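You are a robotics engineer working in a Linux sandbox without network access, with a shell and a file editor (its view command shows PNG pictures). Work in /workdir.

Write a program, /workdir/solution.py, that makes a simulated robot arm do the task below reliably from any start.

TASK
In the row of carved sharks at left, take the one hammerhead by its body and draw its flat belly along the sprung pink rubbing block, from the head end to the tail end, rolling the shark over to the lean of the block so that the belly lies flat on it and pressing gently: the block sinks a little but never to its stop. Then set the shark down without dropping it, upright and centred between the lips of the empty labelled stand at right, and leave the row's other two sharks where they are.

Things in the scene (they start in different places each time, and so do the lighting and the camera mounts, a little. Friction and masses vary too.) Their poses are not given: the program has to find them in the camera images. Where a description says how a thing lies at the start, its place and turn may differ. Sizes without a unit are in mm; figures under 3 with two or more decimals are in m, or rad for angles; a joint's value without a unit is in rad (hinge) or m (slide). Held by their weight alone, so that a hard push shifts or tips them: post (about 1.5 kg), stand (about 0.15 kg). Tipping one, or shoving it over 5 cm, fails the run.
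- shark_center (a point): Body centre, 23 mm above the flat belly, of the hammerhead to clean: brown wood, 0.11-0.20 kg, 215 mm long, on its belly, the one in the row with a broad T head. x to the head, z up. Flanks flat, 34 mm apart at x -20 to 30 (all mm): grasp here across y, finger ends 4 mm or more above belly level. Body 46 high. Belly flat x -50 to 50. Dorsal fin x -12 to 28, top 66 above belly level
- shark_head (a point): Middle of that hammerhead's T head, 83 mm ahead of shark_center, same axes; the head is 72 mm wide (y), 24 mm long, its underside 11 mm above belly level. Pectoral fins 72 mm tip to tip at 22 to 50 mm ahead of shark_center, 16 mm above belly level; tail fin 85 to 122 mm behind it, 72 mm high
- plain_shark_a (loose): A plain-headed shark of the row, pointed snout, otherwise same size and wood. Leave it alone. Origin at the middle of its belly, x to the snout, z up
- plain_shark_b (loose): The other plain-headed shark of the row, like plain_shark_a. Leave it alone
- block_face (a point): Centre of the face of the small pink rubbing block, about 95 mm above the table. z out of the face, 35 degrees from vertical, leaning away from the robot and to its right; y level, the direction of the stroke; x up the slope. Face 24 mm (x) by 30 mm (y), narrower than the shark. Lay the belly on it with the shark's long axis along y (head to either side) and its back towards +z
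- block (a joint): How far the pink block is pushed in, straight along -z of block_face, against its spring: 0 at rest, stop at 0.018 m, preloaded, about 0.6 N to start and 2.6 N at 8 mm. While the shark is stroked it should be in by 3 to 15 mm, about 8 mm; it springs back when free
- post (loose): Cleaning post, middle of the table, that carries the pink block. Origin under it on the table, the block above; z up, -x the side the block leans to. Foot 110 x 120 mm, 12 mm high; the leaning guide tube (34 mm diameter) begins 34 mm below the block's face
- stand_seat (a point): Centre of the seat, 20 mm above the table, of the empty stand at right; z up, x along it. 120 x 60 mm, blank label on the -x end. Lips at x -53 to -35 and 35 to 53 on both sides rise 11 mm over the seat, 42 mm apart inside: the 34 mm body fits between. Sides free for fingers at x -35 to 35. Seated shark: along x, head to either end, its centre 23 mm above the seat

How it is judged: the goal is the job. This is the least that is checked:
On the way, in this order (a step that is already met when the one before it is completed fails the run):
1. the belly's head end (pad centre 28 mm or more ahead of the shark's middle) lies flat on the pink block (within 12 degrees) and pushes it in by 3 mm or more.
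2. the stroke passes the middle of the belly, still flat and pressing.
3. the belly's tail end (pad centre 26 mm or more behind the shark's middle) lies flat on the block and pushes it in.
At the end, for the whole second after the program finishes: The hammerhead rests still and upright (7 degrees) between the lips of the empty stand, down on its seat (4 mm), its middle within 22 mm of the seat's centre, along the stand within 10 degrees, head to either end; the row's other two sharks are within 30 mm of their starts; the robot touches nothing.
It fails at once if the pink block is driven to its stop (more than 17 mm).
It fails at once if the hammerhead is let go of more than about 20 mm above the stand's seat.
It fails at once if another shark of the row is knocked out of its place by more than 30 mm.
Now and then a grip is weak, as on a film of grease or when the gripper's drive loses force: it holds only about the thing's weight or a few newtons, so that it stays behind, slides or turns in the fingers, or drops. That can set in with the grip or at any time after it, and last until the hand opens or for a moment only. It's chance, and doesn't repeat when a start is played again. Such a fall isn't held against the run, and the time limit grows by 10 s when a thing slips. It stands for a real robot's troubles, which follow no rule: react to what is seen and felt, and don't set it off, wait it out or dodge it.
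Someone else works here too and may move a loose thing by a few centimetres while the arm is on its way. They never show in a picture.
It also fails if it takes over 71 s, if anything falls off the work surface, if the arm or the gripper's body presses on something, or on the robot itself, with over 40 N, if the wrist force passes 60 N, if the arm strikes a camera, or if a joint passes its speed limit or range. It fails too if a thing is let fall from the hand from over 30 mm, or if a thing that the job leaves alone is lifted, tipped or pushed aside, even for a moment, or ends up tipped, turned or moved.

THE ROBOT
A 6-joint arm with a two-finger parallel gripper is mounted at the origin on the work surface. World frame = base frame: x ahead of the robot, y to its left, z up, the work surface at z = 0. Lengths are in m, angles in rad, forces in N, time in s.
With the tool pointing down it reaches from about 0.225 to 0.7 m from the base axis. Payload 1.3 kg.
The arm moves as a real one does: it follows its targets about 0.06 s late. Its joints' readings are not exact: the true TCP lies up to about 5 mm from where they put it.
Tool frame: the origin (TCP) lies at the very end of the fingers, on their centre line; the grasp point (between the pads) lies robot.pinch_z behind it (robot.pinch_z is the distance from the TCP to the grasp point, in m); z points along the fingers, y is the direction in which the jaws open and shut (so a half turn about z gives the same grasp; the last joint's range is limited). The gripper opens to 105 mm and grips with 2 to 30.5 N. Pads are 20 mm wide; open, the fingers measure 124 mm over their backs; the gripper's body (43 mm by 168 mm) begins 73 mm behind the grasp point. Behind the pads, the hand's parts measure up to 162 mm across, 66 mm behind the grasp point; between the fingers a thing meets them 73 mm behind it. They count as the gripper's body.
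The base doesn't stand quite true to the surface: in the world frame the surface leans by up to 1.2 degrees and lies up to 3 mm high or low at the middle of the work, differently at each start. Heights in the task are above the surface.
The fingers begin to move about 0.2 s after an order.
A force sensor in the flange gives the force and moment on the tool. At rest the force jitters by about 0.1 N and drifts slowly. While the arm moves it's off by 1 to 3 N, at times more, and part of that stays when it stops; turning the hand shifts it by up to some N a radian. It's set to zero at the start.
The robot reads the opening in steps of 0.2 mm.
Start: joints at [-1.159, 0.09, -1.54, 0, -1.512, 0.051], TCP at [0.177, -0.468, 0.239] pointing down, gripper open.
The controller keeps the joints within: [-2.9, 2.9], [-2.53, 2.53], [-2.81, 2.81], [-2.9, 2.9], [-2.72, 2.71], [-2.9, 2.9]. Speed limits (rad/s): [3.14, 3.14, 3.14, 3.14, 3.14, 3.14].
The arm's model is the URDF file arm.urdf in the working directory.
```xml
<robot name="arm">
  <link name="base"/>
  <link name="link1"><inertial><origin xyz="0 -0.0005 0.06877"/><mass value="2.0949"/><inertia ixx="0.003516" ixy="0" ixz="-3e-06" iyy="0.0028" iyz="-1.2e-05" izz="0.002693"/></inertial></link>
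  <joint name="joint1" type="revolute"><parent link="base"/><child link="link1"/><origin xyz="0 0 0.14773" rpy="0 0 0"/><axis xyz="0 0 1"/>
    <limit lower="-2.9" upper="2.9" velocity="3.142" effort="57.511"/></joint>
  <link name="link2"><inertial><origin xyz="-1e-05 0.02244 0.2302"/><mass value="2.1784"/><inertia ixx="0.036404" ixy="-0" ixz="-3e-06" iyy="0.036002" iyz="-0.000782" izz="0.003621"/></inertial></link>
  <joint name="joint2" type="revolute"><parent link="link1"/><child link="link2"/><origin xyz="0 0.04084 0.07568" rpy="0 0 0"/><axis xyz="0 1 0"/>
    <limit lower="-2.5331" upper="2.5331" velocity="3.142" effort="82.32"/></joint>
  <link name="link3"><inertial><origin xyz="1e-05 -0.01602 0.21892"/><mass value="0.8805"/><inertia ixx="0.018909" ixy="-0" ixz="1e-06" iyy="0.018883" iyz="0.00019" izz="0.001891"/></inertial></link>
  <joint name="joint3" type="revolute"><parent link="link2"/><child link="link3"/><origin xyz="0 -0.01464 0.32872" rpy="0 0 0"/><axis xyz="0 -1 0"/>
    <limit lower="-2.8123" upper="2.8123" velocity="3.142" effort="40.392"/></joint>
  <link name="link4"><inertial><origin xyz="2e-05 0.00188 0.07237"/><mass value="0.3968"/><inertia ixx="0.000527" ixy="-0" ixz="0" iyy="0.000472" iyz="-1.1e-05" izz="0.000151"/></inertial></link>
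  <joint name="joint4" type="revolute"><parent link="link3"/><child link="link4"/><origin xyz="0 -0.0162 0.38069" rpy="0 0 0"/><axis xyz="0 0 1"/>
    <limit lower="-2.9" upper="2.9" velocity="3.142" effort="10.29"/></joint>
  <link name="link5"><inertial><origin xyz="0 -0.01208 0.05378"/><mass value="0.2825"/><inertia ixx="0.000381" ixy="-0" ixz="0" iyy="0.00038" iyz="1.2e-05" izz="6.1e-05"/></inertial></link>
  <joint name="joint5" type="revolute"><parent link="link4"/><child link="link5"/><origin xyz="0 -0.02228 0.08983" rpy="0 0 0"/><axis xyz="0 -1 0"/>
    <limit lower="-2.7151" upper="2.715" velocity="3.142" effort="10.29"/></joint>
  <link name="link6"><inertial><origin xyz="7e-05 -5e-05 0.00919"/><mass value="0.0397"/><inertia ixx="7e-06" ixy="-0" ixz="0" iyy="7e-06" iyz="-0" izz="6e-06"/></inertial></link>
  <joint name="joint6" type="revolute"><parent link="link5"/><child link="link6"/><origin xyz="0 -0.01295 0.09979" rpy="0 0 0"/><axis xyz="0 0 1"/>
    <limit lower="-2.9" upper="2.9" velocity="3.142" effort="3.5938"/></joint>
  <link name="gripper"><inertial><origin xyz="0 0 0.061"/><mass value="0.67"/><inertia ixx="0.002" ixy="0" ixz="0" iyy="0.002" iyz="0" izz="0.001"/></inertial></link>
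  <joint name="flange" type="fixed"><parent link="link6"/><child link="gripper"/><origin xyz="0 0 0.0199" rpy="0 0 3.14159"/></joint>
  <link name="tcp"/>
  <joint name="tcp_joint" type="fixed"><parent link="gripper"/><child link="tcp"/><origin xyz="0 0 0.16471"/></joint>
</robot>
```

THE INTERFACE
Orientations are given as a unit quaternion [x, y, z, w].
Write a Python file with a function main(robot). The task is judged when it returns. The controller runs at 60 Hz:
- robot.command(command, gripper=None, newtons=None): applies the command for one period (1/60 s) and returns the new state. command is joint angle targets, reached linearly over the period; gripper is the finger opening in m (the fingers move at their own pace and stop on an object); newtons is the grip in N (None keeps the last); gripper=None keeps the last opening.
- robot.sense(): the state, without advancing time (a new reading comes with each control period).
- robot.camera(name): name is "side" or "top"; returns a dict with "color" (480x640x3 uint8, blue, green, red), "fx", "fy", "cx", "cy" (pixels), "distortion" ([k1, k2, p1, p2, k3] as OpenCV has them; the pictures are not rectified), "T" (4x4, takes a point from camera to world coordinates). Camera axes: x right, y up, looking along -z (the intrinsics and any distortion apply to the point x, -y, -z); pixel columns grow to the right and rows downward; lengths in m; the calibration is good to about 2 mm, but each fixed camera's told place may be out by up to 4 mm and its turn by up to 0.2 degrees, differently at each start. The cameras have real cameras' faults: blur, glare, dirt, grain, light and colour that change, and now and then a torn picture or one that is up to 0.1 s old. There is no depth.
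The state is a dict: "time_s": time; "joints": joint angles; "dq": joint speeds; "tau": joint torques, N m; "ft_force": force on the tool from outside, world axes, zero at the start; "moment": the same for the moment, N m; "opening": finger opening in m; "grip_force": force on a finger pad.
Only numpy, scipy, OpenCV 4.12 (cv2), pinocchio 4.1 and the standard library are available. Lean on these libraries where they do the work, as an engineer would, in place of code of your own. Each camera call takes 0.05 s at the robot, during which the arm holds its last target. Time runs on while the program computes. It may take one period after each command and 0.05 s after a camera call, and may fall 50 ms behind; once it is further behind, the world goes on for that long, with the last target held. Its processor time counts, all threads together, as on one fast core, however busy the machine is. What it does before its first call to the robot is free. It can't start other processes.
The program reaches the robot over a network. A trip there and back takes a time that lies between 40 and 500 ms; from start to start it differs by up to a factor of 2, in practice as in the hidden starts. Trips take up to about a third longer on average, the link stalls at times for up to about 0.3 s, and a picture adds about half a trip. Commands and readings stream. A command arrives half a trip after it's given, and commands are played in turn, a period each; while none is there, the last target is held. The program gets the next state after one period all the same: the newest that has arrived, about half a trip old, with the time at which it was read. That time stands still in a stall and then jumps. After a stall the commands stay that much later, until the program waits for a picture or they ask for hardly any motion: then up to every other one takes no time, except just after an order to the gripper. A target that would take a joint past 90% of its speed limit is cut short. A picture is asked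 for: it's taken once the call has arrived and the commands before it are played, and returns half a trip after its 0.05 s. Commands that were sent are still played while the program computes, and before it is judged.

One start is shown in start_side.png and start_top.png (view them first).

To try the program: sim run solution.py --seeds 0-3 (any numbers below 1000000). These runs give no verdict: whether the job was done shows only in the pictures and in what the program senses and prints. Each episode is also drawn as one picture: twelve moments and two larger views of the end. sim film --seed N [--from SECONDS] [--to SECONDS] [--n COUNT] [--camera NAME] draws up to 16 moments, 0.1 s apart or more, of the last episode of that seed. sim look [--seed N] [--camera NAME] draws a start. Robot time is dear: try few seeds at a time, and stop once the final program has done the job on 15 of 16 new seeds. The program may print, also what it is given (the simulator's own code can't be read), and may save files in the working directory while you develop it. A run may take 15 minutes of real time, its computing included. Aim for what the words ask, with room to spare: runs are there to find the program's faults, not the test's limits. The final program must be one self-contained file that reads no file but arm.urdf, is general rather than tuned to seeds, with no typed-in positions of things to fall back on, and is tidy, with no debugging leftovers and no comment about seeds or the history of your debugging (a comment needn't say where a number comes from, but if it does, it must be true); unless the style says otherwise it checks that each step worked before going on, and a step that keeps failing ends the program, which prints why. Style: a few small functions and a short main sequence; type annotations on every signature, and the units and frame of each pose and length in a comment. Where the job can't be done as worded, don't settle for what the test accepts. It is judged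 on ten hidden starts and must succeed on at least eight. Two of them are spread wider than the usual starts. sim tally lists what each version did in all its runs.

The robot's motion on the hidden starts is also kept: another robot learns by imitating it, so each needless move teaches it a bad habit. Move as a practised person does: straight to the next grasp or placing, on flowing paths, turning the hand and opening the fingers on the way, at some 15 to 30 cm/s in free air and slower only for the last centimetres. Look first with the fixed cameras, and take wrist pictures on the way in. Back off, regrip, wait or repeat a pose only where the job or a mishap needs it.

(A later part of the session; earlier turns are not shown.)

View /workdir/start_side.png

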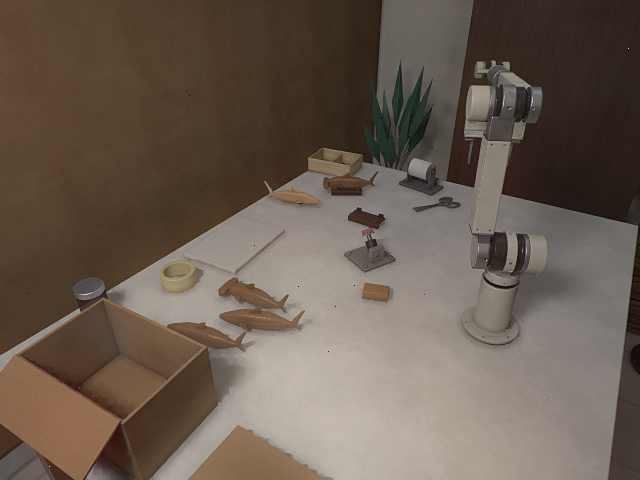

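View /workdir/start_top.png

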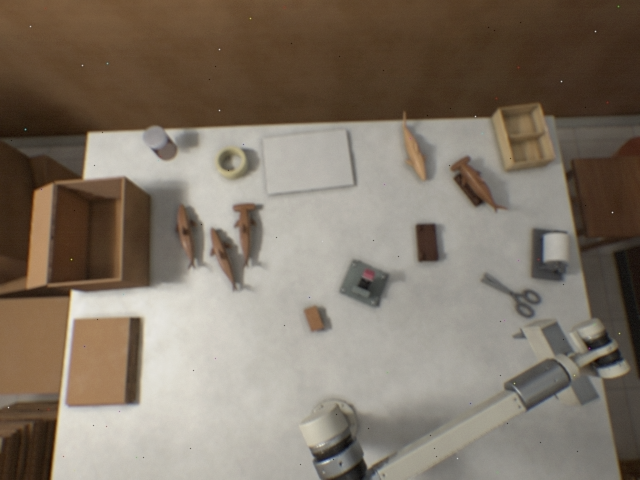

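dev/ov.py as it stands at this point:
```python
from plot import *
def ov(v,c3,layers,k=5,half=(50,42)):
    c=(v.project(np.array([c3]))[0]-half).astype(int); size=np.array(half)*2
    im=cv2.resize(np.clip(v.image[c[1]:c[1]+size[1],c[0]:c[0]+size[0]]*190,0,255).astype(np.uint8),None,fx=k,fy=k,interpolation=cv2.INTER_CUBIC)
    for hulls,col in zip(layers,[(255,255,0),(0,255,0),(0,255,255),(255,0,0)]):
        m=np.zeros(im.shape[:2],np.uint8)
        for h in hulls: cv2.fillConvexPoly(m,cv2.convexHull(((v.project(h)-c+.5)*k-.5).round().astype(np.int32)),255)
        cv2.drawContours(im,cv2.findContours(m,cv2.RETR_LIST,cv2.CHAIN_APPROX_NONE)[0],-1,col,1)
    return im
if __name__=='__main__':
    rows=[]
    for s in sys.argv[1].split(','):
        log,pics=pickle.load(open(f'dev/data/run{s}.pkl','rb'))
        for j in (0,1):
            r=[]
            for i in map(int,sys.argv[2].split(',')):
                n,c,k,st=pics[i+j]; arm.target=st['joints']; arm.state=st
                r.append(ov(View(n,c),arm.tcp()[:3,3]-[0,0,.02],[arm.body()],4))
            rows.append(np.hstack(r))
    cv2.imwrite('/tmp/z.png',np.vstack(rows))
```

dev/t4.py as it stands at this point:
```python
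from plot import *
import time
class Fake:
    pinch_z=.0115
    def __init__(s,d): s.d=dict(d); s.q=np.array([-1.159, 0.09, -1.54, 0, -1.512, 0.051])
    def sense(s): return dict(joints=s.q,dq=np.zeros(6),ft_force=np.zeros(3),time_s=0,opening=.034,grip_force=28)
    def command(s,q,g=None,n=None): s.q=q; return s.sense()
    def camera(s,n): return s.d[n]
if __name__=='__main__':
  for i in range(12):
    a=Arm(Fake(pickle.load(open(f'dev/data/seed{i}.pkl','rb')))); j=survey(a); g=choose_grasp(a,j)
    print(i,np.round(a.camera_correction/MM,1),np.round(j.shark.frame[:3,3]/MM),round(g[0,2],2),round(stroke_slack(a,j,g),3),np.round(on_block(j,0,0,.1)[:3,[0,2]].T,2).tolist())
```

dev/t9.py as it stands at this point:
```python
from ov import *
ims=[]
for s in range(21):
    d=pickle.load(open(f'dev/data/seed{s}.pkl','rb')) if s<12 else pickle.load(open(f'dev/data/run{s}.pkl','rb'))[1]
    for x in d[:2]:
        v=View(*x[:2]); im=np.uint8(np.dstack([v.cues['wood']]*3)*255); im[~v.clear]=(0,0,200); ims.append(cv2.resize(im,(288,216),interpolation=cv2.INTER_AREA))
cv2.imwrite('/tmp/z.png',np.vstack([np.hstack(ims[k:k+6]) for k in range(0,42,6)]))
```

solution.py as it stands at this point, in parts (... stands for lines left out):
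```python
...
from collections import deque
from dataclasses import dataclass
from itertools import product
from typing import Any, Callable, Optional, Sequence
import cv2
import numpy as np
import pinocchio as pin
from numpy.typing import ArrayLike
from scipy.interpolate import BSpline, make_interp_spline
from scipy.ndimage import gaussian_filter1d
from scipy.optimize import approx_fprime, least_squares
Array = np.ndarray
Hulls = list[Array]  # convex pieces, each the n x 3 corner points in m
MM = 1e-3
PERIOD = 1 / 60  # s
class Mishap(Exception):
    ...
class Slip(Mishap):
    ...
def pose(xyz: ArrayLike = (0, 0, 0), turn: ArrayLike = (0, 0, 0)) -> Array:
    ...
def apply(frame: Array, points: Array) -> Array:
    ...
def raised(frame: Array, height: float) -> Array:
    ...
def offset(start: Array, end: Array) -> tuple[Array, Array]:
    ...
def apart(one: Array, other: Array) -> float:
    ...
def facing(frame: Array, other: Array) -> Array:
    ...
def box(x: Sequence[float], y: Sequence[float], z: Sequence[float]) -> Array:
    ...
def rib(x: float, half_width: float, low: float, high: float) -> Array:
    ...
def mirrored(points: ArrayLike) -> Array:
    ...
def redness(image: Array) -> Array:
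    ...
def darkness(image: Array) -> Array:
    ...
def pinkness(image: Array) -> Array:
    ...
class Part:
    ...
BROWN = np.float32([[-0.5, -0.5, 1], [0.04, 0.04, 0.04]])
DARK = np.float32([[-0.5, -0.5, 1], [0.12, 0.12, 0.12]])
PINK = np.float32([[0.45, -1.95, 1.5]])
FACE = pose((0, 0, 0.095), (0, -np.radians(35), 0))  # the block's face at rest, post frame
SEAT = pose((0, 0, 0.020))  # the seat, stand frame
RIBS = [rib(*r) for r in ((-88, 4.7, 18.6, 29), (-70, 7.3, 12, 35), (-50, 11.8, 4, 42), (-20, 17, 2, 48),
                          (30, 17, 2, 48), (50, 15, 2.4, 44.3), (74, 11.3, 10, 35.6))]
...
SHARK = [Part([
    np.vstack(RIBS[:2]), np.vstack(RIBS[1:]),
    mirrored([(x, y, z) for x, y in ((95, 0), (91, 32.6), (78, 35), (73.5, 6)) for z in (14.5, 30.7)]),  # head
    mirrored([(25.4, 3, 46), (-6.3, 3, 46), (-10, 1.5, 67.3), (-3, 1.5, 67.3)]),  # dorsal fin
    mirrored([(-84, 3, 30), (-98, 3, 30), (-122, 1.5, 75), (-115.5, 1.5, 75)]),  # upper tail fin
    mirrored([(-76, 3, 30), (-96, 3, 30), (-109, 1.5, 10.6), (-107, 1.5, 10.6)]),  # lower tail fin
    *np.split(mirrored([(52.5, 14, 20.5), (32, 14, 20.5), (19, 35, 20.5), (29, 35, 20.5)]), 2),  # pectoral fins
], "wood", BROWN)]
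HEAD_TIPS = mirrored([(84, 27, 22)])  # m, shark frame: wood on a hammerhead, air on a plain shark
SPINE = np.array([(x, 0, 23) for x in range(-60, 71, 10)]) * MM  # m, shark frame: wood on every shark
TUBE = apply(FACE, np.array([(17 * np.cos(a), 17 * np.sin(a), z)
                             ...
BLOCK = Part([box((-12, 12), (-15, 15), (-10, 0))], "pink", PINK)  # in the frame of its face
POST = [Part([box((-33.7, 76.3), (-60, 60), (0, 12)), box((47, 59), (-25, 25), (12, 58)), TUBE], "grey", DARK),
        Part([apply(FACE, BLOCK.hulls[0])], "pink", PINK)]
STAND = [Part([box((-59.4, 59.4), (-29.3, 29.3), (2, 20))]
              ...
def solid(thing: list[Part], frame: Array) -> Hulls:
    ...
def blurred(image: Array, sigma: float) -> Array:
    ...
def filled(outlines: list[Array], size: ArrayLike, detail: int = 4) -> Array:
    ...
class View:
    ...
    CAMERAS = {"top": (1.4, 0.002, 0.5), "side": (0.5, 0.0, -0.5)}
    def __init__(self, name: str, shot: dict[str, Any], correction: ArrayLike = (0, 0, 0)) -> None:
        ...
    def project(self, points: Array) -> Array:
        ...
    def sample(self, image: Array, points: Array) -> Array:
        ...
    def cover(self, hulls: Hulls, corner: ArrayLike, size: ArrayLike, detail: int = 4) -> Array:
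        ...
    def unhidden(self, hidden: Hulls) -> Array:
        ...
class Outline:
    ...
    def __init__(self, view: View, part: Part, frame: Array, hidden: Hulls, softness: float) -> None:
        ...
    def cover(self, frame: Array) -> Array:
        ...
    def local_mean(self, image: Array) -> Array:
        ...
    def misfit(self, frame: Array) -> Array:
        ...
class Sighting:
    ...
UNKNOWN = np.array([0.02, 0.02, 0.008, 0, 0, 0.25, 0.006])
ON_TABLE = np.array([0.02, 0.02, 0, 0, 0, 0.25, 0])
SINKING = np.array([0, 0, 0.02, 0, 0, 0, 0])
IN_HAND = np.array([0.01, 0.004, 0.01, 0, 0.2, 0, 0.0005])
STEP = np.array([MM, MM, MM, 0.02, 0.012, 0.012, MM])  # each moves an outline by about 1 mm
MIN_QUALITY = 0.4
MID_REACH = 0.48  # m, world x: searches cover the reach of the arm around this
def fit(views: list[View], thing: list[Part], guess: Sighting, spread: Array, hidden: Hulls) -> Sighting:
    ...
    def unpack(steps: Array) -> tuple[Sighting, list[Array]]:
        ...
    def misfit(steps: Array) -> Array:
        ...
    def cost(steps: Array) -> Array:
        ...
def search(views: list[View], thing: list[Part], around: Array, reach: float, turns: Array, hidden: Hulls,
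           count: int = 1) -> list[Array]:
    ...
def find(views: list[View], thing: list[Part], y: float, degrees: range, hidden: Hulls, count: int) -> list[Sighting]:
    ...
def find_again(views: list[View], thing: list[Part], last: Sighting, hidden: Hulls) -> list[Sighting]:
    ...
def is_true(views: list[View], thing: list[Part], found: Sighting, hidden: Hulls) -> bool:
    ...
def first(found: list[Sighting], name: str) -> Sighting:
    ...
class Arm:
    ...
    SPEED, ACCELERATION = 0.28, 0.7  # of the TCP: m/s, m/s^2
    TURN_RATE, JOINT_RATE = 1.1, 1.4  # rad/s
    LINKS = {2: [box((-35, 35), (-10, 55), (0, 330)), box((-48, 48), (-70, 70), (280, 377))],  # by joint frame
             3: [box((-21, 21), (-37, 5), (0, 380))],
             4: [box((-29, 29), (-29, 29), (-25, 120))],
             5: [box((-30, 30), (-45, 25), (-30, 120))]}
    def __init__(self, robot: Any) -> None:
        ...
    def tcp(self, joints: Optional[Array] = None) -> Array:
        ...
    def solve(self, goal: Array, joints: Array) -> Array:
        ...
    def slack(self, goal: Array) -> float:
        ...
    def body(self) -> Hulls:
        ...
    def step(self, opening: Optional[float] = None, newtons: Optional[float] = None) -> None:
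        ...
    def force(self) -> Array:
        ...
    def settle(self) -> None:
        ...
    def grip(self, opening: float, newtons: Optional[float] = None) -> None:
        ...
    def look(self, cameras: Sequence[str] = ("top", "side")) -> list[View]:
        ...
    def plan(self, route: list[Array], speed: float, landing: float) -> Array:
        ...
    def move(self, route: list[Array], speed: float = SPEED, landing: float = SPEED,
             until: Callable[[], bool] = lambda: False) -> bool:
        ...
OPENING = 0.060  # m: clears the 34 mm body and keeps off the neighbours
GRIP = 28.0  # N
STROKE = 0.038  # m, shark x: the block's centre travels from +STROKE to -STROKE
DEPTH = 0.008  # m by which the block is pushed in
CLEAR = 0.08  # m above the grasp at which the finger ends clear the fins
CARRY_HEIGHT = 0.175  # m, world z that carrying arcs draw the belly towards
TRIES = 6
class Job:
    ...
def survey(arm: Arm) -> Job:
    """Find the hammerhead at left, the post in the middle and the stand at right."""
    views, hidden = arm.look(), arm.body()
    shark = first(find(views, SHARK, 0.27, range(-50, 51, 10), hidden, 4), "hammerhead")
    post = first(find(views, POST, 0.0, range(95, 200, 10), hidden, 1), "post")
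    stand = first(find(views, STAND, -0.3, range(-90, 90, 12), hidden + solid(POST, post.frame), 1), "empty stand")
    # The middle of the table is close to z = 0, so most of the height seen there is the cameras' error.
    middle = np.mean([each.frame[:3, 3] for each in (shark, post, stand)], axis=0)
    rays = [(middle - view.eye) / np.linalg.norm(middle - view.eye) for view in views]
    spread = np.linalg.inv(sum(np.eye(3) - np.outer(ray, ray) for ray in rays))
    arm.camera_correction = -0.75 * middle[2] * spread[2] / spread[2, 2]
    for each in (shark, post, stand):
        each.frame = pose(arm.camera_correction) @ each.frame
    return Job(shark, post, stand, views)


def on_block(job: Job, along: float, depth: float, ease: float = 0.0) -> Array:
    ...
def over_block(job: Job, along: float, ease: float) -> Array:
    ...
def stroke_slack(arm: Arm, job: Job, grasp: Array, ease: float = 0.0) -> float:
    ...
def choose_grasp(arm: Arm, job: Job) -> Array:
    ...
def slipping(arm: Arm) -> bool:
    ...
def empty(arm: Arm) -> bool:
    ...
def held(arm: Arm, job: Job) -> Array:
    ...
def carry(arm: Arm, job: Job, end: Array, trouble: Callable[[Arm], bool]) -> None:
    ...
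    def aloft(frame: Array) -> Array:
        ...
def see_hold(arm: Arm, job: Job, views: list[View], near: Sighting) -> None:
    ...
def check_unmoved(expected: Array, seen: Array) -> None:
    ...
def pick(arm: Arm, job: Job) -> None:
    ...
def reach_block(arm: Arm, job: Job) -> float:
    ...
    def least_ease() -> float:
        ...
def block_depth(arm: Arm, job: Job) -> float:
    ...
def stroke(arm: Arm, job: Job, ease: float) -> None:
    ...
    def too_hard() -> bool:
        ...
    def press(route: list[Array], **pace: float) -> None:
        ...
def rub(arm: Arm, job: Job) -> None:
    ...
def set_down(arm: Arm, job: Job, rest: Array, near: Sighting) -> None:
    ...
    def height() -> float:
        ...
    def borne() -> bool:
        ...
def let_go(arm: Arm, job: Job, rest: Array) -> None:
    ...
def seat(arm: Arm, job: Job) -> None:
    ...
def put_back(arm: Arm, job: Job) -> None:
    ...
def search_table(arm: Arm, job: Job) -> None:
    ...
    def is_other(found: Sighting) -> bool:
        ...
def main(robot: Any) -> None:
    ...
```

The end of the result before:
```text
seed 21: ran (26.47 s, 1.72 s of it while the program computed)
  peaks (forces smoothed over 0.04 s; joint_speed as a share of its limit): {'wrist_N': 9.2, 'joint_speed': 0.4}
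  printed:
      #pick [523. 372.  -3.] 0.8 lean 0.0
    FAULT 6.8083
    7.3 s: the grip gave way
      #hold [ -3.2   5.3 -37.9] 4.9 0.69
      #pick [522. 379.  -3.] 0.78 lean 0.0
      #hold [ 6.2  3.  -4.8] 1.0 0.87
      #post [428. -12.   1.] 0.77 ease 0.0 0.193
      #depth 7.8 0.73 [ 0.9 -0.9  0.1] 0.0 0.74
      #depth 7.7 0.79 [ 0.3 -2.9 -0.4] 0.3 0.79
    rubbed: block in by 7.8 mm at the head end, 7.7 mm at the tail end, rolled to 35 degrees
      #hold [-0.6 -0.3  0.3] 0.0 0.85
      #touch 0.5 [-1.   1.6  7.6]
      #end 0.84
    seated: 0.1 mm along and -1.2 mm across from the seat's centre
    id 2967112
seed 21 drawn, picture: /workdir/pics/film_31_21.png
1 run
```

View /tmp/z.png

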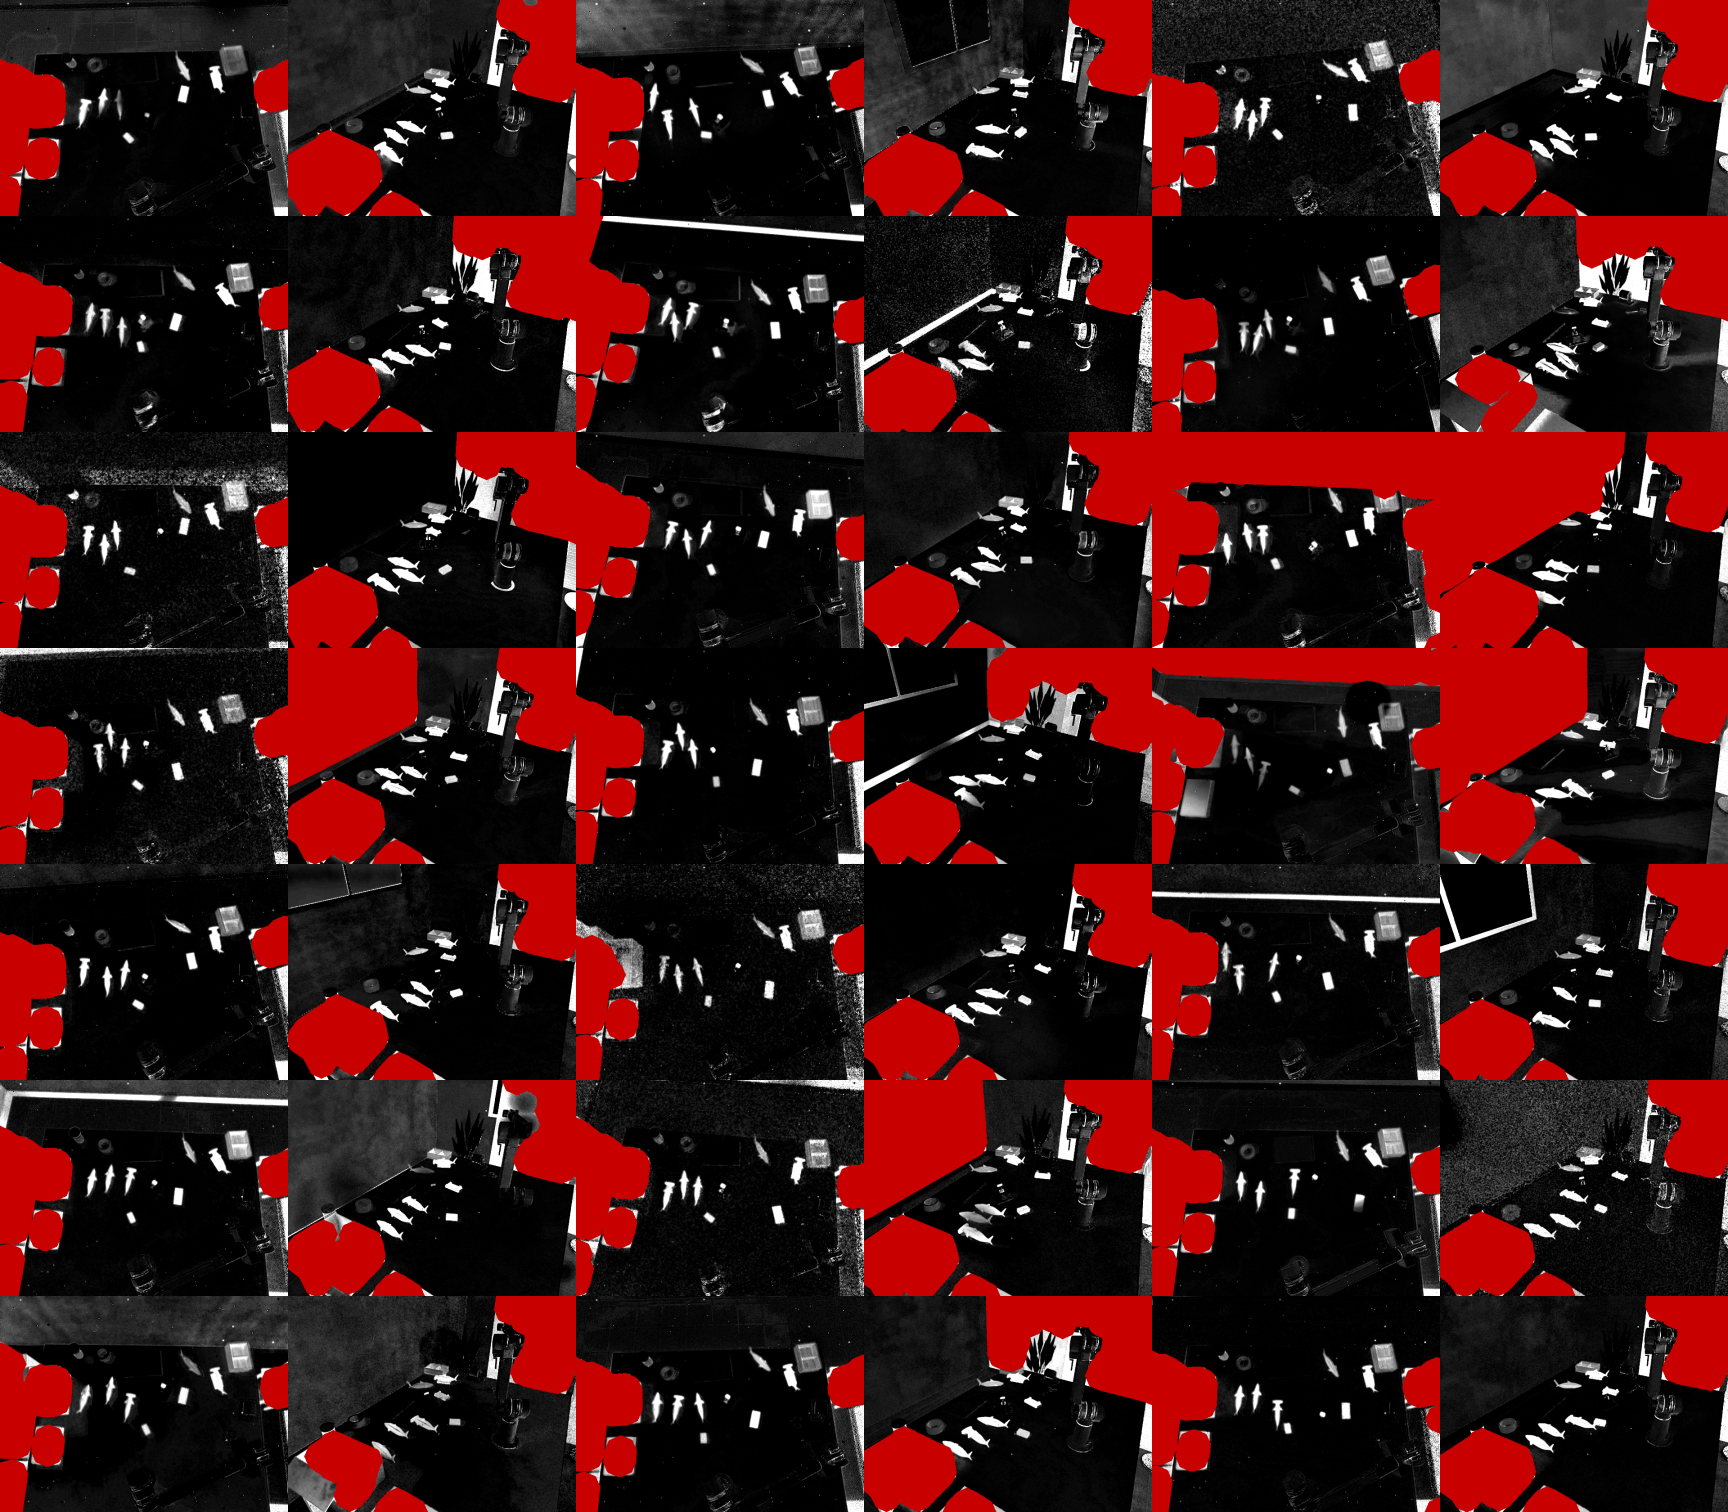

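```bash
cd /workdir; sed -i 's/hidden + solid(POST, post.frame), 1)/hidden + solid(POST, post.frame), 3)/' dev/p3.py
cat dev/p1.py dev/p2.py dev/p3.py | grep -v 'print("  #' > solution.py
cat > dev/t10.py <<'E'
from ov import *
from t4 import Fake
for s in range(22):
    d=pickle.load(open(f'dev/data/seed{s}.pkl','rb')) if s<12 else pickle.load(open(f'dev/data/run{s}.pkl','rb'))[1]
    a=Arm(Fake([p[:2] for p in d[:2]])); j=survey(a)
    print(s,np.round(j.shark.frame[:2,3]/MM),round(j.post.quality,2),[(np.round(f.frame[:3,3]/MM).tolist(),round(f.quality,2)) for f in find(j.first_views,STAND,-.3,range(-90,90,12),a.body()+solid(POST,j.post.frame),3)])
E
OMP_NUM_THREADS=1 python3 dev/t10.py; awk 'length>120' solution.py; wc -l solution.py; sed -n '/^# How far a fit/,/^def fit/p;/--- the job/,/^def slipping/p' solution.py; sim run solution.py --seeds 100-107
```

```text
0 [496. 414.] 0.77 [([621.0, -285.0, -10.0], 0.84), ([721.0, -529.0, -13.0], 0.41)]
1 [430. 364.] 0.7 [([584.0, -334.0, 1.0], 0.81), ([664.0, -503.0, 2.0], 0.42)]
2 [529. 222.] 0.85 [([459.0, -401.0, -10.0], 0.83)]
3 [514. 302.] 0.74 [([525.0, -195.0, -2.0], 0.82), ([718.0, -555.0, 1.0], 0.41)]
4 [571. 239.] 0.8 [([520.0, -370.0, 1.0], 0.83), ([751.0, -509.0, -3.0], 0.42)]
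5 [475. 367.] 0.73 [([482.0, -225.0, -9.0], 0.73), ([716.0, -488.0, -13.0], 0.44)]
6 [530. 392.] 0.74 [([634.0, -285.0, -1.0], 0.74)]
7 [525. 379.] 0.83 [([564.0, -277.0, -7.0], 0.83), ([706.0, -514.0, -8.0], 0.49)]
8 [523. 217.] 0.8 [([547.0, -405.0, 1.0], 0.85), ([679.0, -533.0, 2.0], 0.42)]
9 [539. 324.] 0.82 [([419.0, -225.0, -12.0], 0.76)]
10 [506. 382.] 0.73 [([432.0, -263.0, -9.0], 0.83)]
11 [377. 246.] 0.78 [([465.0, -328.0, -1.0], 0.8)]
12 [561. 419.] 0.79 [([579.0, -340.0, 8.0], 0.8)]
13 [544. 410.] 0.84 [([392.0, -327.0, -1.0], 0.73), ([748.0, -474.0, -7.0], 0.42)]
14 [449. 389.] 0.83 [([448.0, -220.0, 3.0], 0.73)]
15 [555. 133.] 0.81 [([460.0, -217.0, -10.0], 0.76), ([718.0, -512.0, -14.0], 0.41)]
16 [447. 382.] 0.78 [([389.0, -392.0, 6.0], 0.73), ([425.0, -413.0, 6.0], 0.5)]
17 [553.  41.] 0.75 [([417.0, -401.0, 3.0], 0.76), ([743.0, -518.0, 2.0], 0.49)]
18 [479. 133.] 0.82 [([569.0, -254.0, -5.0], 0.78)]
19 [510. 302.] 0.85 [([424.0, -242.0, -7.0], 0.83), ([719.0, -520.0, -6.0], 0.41)]
20 [445. 116.] 0.84 [([469.0, -362.0, 5.0], 0.82), ([700.0, -544.0, 9.0], 0.43)]
21 [523. 372.] 0.77 [([383.0, -327.0, 1.0], 0.79)]
792 solution.py
# How far a fit may stray from its guess: x, y, z (m) and roll, pitch, yaw (rad) in the thing's frame, gap (m).
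UNKNOWN = np.array([0.02, 0.02, 0.008, 0, 0, 0.25, 0.006])
ON_TABLE = np.array([0.02, 0.02, 0, 0, 0, 0.25, 0])
SINKING = np.array([0, 0, 0.02, 0, 0, 0, 0])
IN_HAND = np.array([0.01, 0.004, 0.01, 0, 0.2, 0, 0.0005])
STEP = np.array([MM, MM, MM, 0.02, 0.012, 0.012, MM])  # each moves an outline by about 1 mm
MIN_QUALITY = 0.4
MID_REACH = 0.48  # m, world x: searches cover the reach of the arm around this


def fit(views: list[View], thing: list[Part], guess: Sighting, spread: Array, hidden: Hulls) -> Sighting:
# ---------------------------------------------------------------- the job

OPENING = 0.060  # m: clears the 34 mm body and keeps off the neighbours
GRIP = 28.0  # N
STROKE = 0.038  # m, shark x: the block's centre travels from +STROKE to -STROKE
DEPTH = 0.008  # m by which the block is pushed in
CLEAR = 0.08  # m above the grasp at which the finger ends clear the fins
CARRY_HEIGHT = 0.175  # m, world z that carrying arcs draw the belly towards
TRIES = 6


@dataclass
class Job:
    """What is known of the things, and how far the work has got."""
    shark: Sighting  # where it last lay
    post: Sighting
    stand: Sighting
    first_views: list[View]
    grasp: Optional[Array] = None  # the TCP's pose in the shark frame, while the shark is held
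    slipped: bool = False  # the present grip has given way
    lost_at: Optional[Array] = None  # world pose around which the shark has to be searched for
    rubbed: bool = False


def survey(arm: Arm) -> Job:
    """Find the hammerhead at left, the post in the middle and the stand at right."""
    views, hidden = arm.look(), arm.body()
    shark = first(find(views, SHARK, 0.27, range(-50, 51, 10), hidden, 4), "hammerhead")
    post = first(find(views, POST, 0.0, range(95, 200, 10), hidden, 1), "post")
    stand = first(find(views, STAND, -0.3, range(-90, 90, 12), hidden + solid(POST, post.frame), 3), "empty stand")
    # The middle of the table is close to z = 0, so most of the height seen there is the cameras' error.
    middle = np.mean([each.frame[:3, 3] for each in (shark, post, stand)], axis=0)
    rays = [(middle - view.eye) / np.linalg.norm(middle - view.eye) for view in views]
    spread = np.linalg.inv(sum(np.eye(3) - np.outer(ray, ray) for ray in rays))
    arm.camera_correction = -0.75 * middle[2] * spread[2] / spread[2, 2]
    for each in (shark, post, stand):
        each.frame = pose(arm.camera_correction) @ each.frame
    return Job(shark, post, stand, views)


def on_block(job: Job, along: float, depth: float, ease: float = 0.0) -> Array:
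    """World pose of the shark, head to the left, with the block pushed in by `depth` (m) under the point
    `along` (m, shark x) of its belly, and rolled `ease` (rad) less than the block leans."""
    face = job.post.frame @ FACE @ pose((0, 0, -depth), (0, ease, 0))
    return face @ pose(turn=(0, 0, -np.pi / 2)) @ pose((-along, 0, 0))


def over_block(job: Job, along: float, ease: float) -> Array:
    """As `on_block`, but hovering where the cameras see both the belly and the block."""
    return raised(on_block(job, along, -0.004, ease), 0.025)


def stroke_slack(arm: Arm, job: Job, grasp: Array, ease: float = 0.0) -> float:
    """The least reach (m) the arm has to spare over the block, for a TCP pose `grasp` in the shark frame."""
    return min(arm.slack(over_block(job, x, ease) @ grasp) for x in (STROKE, -STROKE))


def choose_grasp(arm: Arm, job: Job) -> Array:
    """TCP pose in the shark frame: from above, or leaning along the shark if the block is far to reach."""
    grasps = [pose((0.004, 0, 0.014 + 0.005 * abs(lean)), (0, lean, 0)) @ pose(turn=(np.pi, 0, 0))
              for lean in np.radians((0, -10, -20, -30))]
    return max(grasps, key=lambda grasp: min(stroke_slack(arm, job, grasp), 0.03))


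def slipping(arm: Arm) -> bool:
seed 100: ran (22.28 s, 1.12 s of it while the program computed)
  peaks (forces smoothed over 0.04 s; joint_speed as a share of its limit): {'wrist_N': 7.99, 'joint_speed': 0.4}
  printed:
    rubbed: block in by 9.5 mm at the head end, 9.3 mm at the tail end, rolled to 35 degrees
    seated: 0.5 mm along and -2.8 mm across from the seat's centre
seed 101: ran (23.75 s, 1.21 s of it while the program computed)
  peaks (forces smoothed over 0.04 s; joint_speed as a share of its limit): {'wrist_N': 9.31, 'joint_speed': 0.35}
  printed:
    rubbed: block in by 7.6 mm at the head end, 8.1 mm at the tail end, rolled to 35 degrees
    seated: -0.3 mm along and -0.9 mm across from the seat's centre
seed 102: ran (23.77 s, 1.45 s of it while the program computed)
  peaks (forces smoothed over 0.04 s; joint_speed as a share of its limit): {'wrist_N': 12.05, 'joint_speed': 0.45}; upsets: ['post was moved 26 mm at 9.7 s']
  printed:
    rubbed: block in by 7.8 mm at the head end, 9.0 mm at the tail end, rolled to 35 degrees
    seated: 1.1 mm along and -0.6 mm across from the seat's centre
seed 103: ran (23.04 s, 1.3 s of it while the program computed)
  peaks (forces smoothed over 0.04 s; joint_speed as a share of its limit): {'wrist_N': 14.14, 'joint_speed': 0.34}; upsets: ['post was moved 18 mm at 3.1 s']
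  printed:
    rubbed: block in by 6.7 mm at the head end, 7.4 mm at the tail end, rolled to 35 degrees
    seated: -3.9 mm along and 0.5 mm across from the seat's centre
seed 104: ran (22.24 s, 1.16 s of it while the program computed)
  peaks (forces smoothed over 0.04 s; joint_speed as a share of its limit): {'wrist_N': 8.27, 'joint_speed': 0.44}
  printed:
    rubbed: block in by 7.7 mm at the head end, 8.2 mm at the tail end, rolled to 35 degrees
    seated: -3.3 mm along and -0.0 mm across from the seat's centre
seed 105: ran (23.04 s, 1.46 s of it while the program computed)
  peaks (forces smoothed over 0.04 s; joint_speed as a share of its limit): {'wrist_N': 8.94, 'joint_speed': 0.39}; upsets: ['post was moved 29 mm at 9.0 s']
  printed:
    rubbed: block in by 7.9 mm at the head end, 7.3 mm at the tail end, rolled to 35 degrees
    seated: -0.3 mm along and -0.3 mm across from the seat's centre
seed 106: ran (23.84 s, 1.02 s of it while the program computed)
  peaks (forces smoothed over 0.04 s; joint_speed as a share of its limit): {'wrist_N': 13.51, 'joint_speed': 0.38}
  printed:
    rubbed: block in by 8.5 mm at the head end, 8.4 mm at the tail end, rolled to 35 degrees
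    seated: 0.8 mm along and 2.5 mm across from the seat's centre
seed 107: ran (23.32 s, 1.09 s of it while the program computed)
  peaks (forces smoothed over 0.04 s; joint_speed as a share of its limit): {'wrist_N': 9.28, 'joint_speed': 0.36}
  printed:
    rubbed: block in by 7.3 mm at the head end, 7.7 mm at the tail end, rolled to 35 degrees
    seated: 2.6 mm along and -0.3 mm across from the seat's centre
seed 100 drawn, picture: /workdir/pics/film_39_100.png
seed 101 drawn, picture: /workdir/pics/film_39_101.png
seed 102 drawn, picture: /workdir/pics/film_39_102.png
seed 103 drawn, picture: /workdir/pics/film_39_103.png
seed 104 drawn, picture: /workdir/pics/film_39_104.png
seed 105 drawn, picture: /workdir/pics/film_39_105.png
seed 106 drawn, picture: /workdir/pics/film_39_106.png
seed 107 drawn, picture: /workdir/pics/film_39_107.png
8 run
```

```bash
cd /workdir; sim run solution.py --seeds 108-115 | grep -v -e drawn -e printed; python3 - <<'E'
import cv2,glob,numpy as np
ims=[]
for s in range(100,116):
    im=cv2.imread(glob.glob(f'pics/film_*_{s}.png')[0])[800:1030,730:1020]; im=cv2.resize(im,None,fx=1.7,fy=1.7,interpolation=cv2.INTER_CUBIC); cv2.putText(im,str(s),(5,20),0,.7,(0,255,255),2); ims.append(im)
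cv2.imwrite('/tmp/z.png',np.vstack([np.hstack(ims[k:k+4]) for k in range(0,16,4)]))
E
sim tally
```

View /tmp/z.png

```text
seed 108: ran (22.38 s, 1.38 s of it while the program computed)
  peaks (forces smoothed over 0.04 s; joint_speed as a share of its limit): {'wrist_N': 8.54, 'joint_speed': 0.39}; upsets: ['post was moved 27 mm at 3.3 s']
    rubbed: block in by 7.0 mm at the head end, 8.0 mm at the tail end, rolled to 35 degrees
    seated: 0.8 mm along and 1.8 mm across from the seat's centre
seed 109: stopped at 6.54 s: the arm or the gripper's body pressed on something with over 40 N (gripper body/arm wrist3 on carton_c2) (6.54 s, 0.85 s of it while the program computed)
  peaks (forces smoothed over 0.04 s; joint_speed as a share of its limit): {'wrist_N': 44.34, 'joint_speed': 0.31}
seed 110: ran (23.78 s, 1.24 s of it while the program computed)
  peaks (forces smoothed over 0.04 s; joint_speed as a share of its limit): {'wrist_N': 7.81, 'joint_speed': 0.34}
    rubbed: block in by 7.7 mm at the head end, 7.7 mm at the tail end, rolled to 35 degrees
    seated: -0.0 mm along and -2.0 mm across from the seat's centre
seed 111: ran (22.28 s, 1.14 s of it while the program computed)
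  peaks (forces smoothed over 0.04 s; joint_speed as a share of its limit): {'wrist_N': 7.82, 'joint_speed': 0.39}
    rubbed: block in by 8.4 mm at the head end, 7.8 mm at the tail end, rolled to 35 degrees
    seated: 1.6 mm along and -0.9 mm across from the seat's centre
seed 112: ran (22.81 s, 1.22 s of it while the program computed)
  peaks (forces smoothed over 0.04 s; joint_speed as a share of its limit): {'wrist_N': 8.31, 'joint_speed': 0.44}
    rubbed: block in by 7.7 mm at the head end, 7.9 mm at the tail end, rolled to 35 degrees
    seated: -0.4 mm along and 0.1 mm across from the seat's centre
seed 113: ran (22.48 s, 1.13 s of it while the program computed)
  peaks (forces smoothed over 0.04 s; joint_speed as a share of its limit): {'wrist_N': 8.55, 'joint_speed': 0.39}
    rubbed: block in by 9.8 mm at the head end, 9.3 mm at the tail end, rolled to 35 degrees
    seated: 0.3 mm along and 1.5 mm across from the seat's centre
seed 114: ran (20.74 s, 1.07 s of it while the program computed)
  peaks (forces smoothed over 0.04 s; joint_speed as a share of its limit): {'wrist_N': 6.49, 'joint_speed': 0.38}
    rubbed: block in by 7.0 mm at the head end, 7.4 mm at the tail end, rolled to 35 degrees
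    seated: 0.4 mm along and -0.3 mm across from the seat's centre
seed 115: ran (22.24 s, 1.11 s of it while the program computed)
  peaks (forces smoothed over 0.04 s; joint_speed as a share of its limit): {'wrist_N': 7.02, 'joint_speed': 0.36}
    rubbed: block in by 8.9 mm at the head end, 7.9 mm at the tail end, rolled to 35 degrees
    seated: -2.5 mm along and -0.8 mm across from the seat's centre
8 run
version 1, dev/grab.py: 12 runs, on seeds 0-11; peak wrist force 0 N, highest fall 0 mm, largest shift of a thing to be left alone 0 mm
version 2, dev/recorded.py: 3 runs, on seeds 0-2; peak wrist force 13 N, highest fall 0 mm, largest shift of a thing to be left alone 0 mm
version 3, dev/recorded.py: 6 runs, on seeds 6-11; peak wrist force 11 N, highest fall 0 mm, largest shift of a thing to be left alone 0 mm
version 4, dev/recorded.py: 6 runs, on seeds 12-17; peak wrist force 15 N, highest fall 0 mm, largest shift of a thing to be left alone 0 mm
version 5, dev/faulty.py: 3 runs, on seeds 18-20; peak wrist force 15 N, highest fall 116 mm, largest shift of a thing to be left alone 0 mm
version 6, dev/faulty.py: 1 runs, on seeds 21; peak wrist force 9 N, highest fall 0 mm, largest shift of a thing to be left alone 0 mm
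version 7, solution.py as it stands: 16 runs, on seeds 100-115; peak wrist force 44 N, highest fall 0 mm, largest shift of a thing to be left alone 0 mm
```

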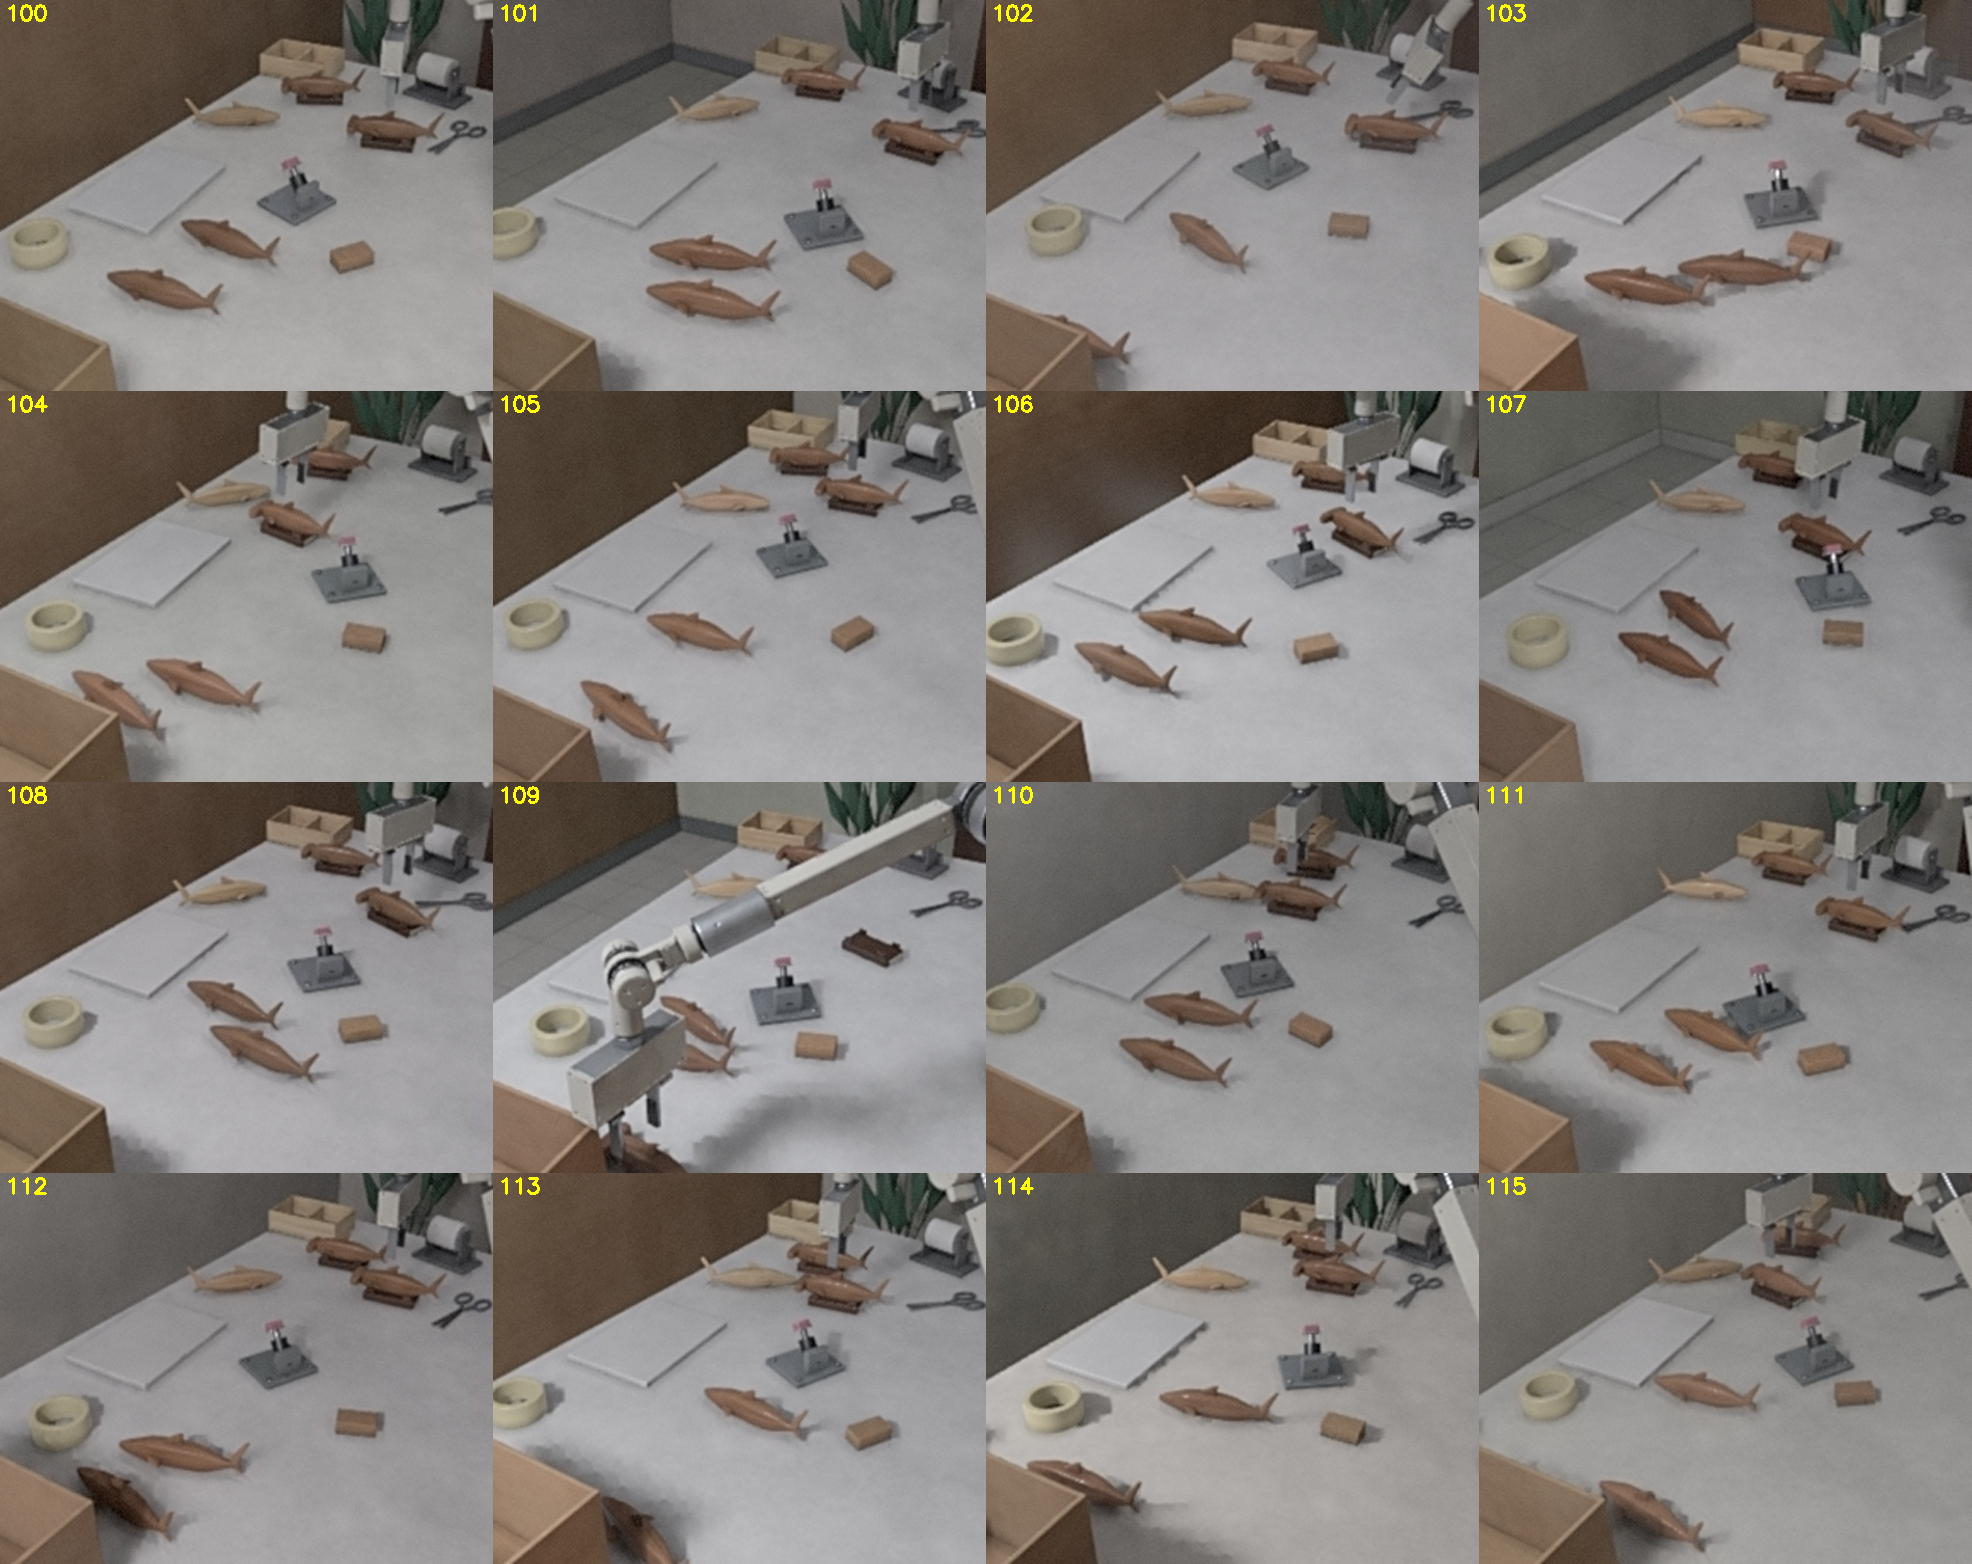

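```bash
cd /workdir; cp pics/film_*_109.png /tmp/z.png; python3 - <<'E'
import ast,re
s=open('solution.py').read(); t=ast.parse(s)
print('unannotated',[f.name for f in ast.walk(t) if isinstance(f,ast.FunctionDef) and (f.returns is None or any(a.annotation is None and a.arg!='self' for a in f.args.args))])
names=[a.asname or a.name for n in t.body if isinstance(n,(ast.Import,ast.ImportFrom)) for a in n.names]+[f.name for f in ast.walk(t) if isinstance(f,ast.FunctionDef)]
print('unused',[n for n in names if len(re.findall(r'\b'+n+r'\b',s))<2])
E
grep -nE "print\(|seed|open\(|pickle|urdf" solution.py
```

View /tmp/z.png

```text
unannotated []
unused ['main']
377:        self.model = pin.buildModelFromUrdf("arm.urdf")
675:    print(f"rubbed: block in by {at_head / MM:.1f} mm at the head end, {at_tail / MM:.1f} mm at the tail end, "
735:    print(f"seated: {shift[0] / MM:.1f} mm along and {shift[1] / MM:.1f} mm across from the seat's centre")
789:            print(f"{arm.state['time_s']:.1f} s: {mishap}")
792:    print(f"giving up after {TRIES} tries")
```

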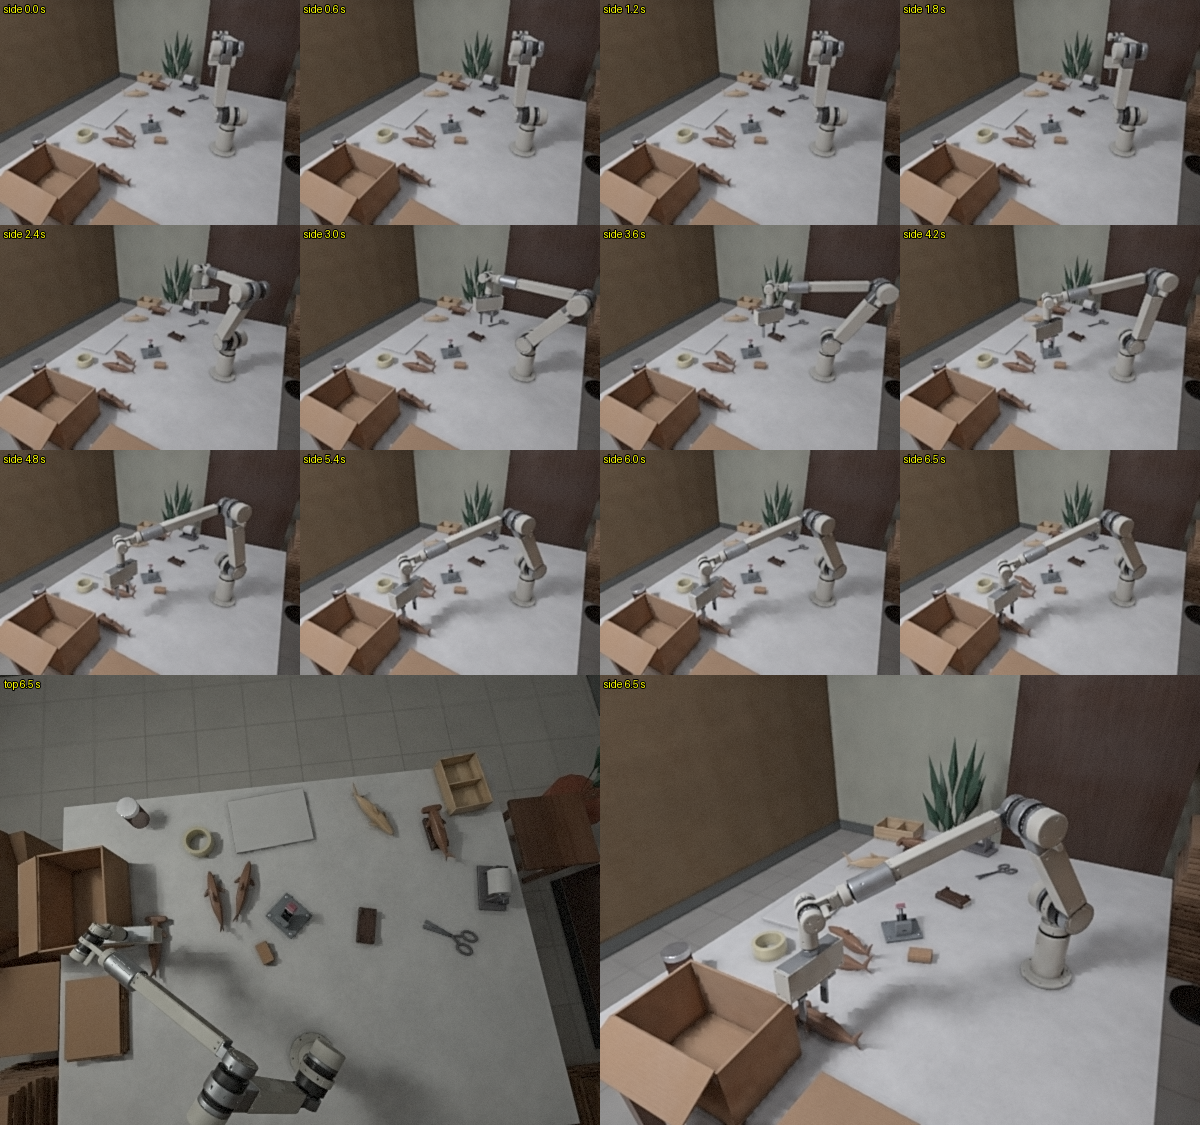

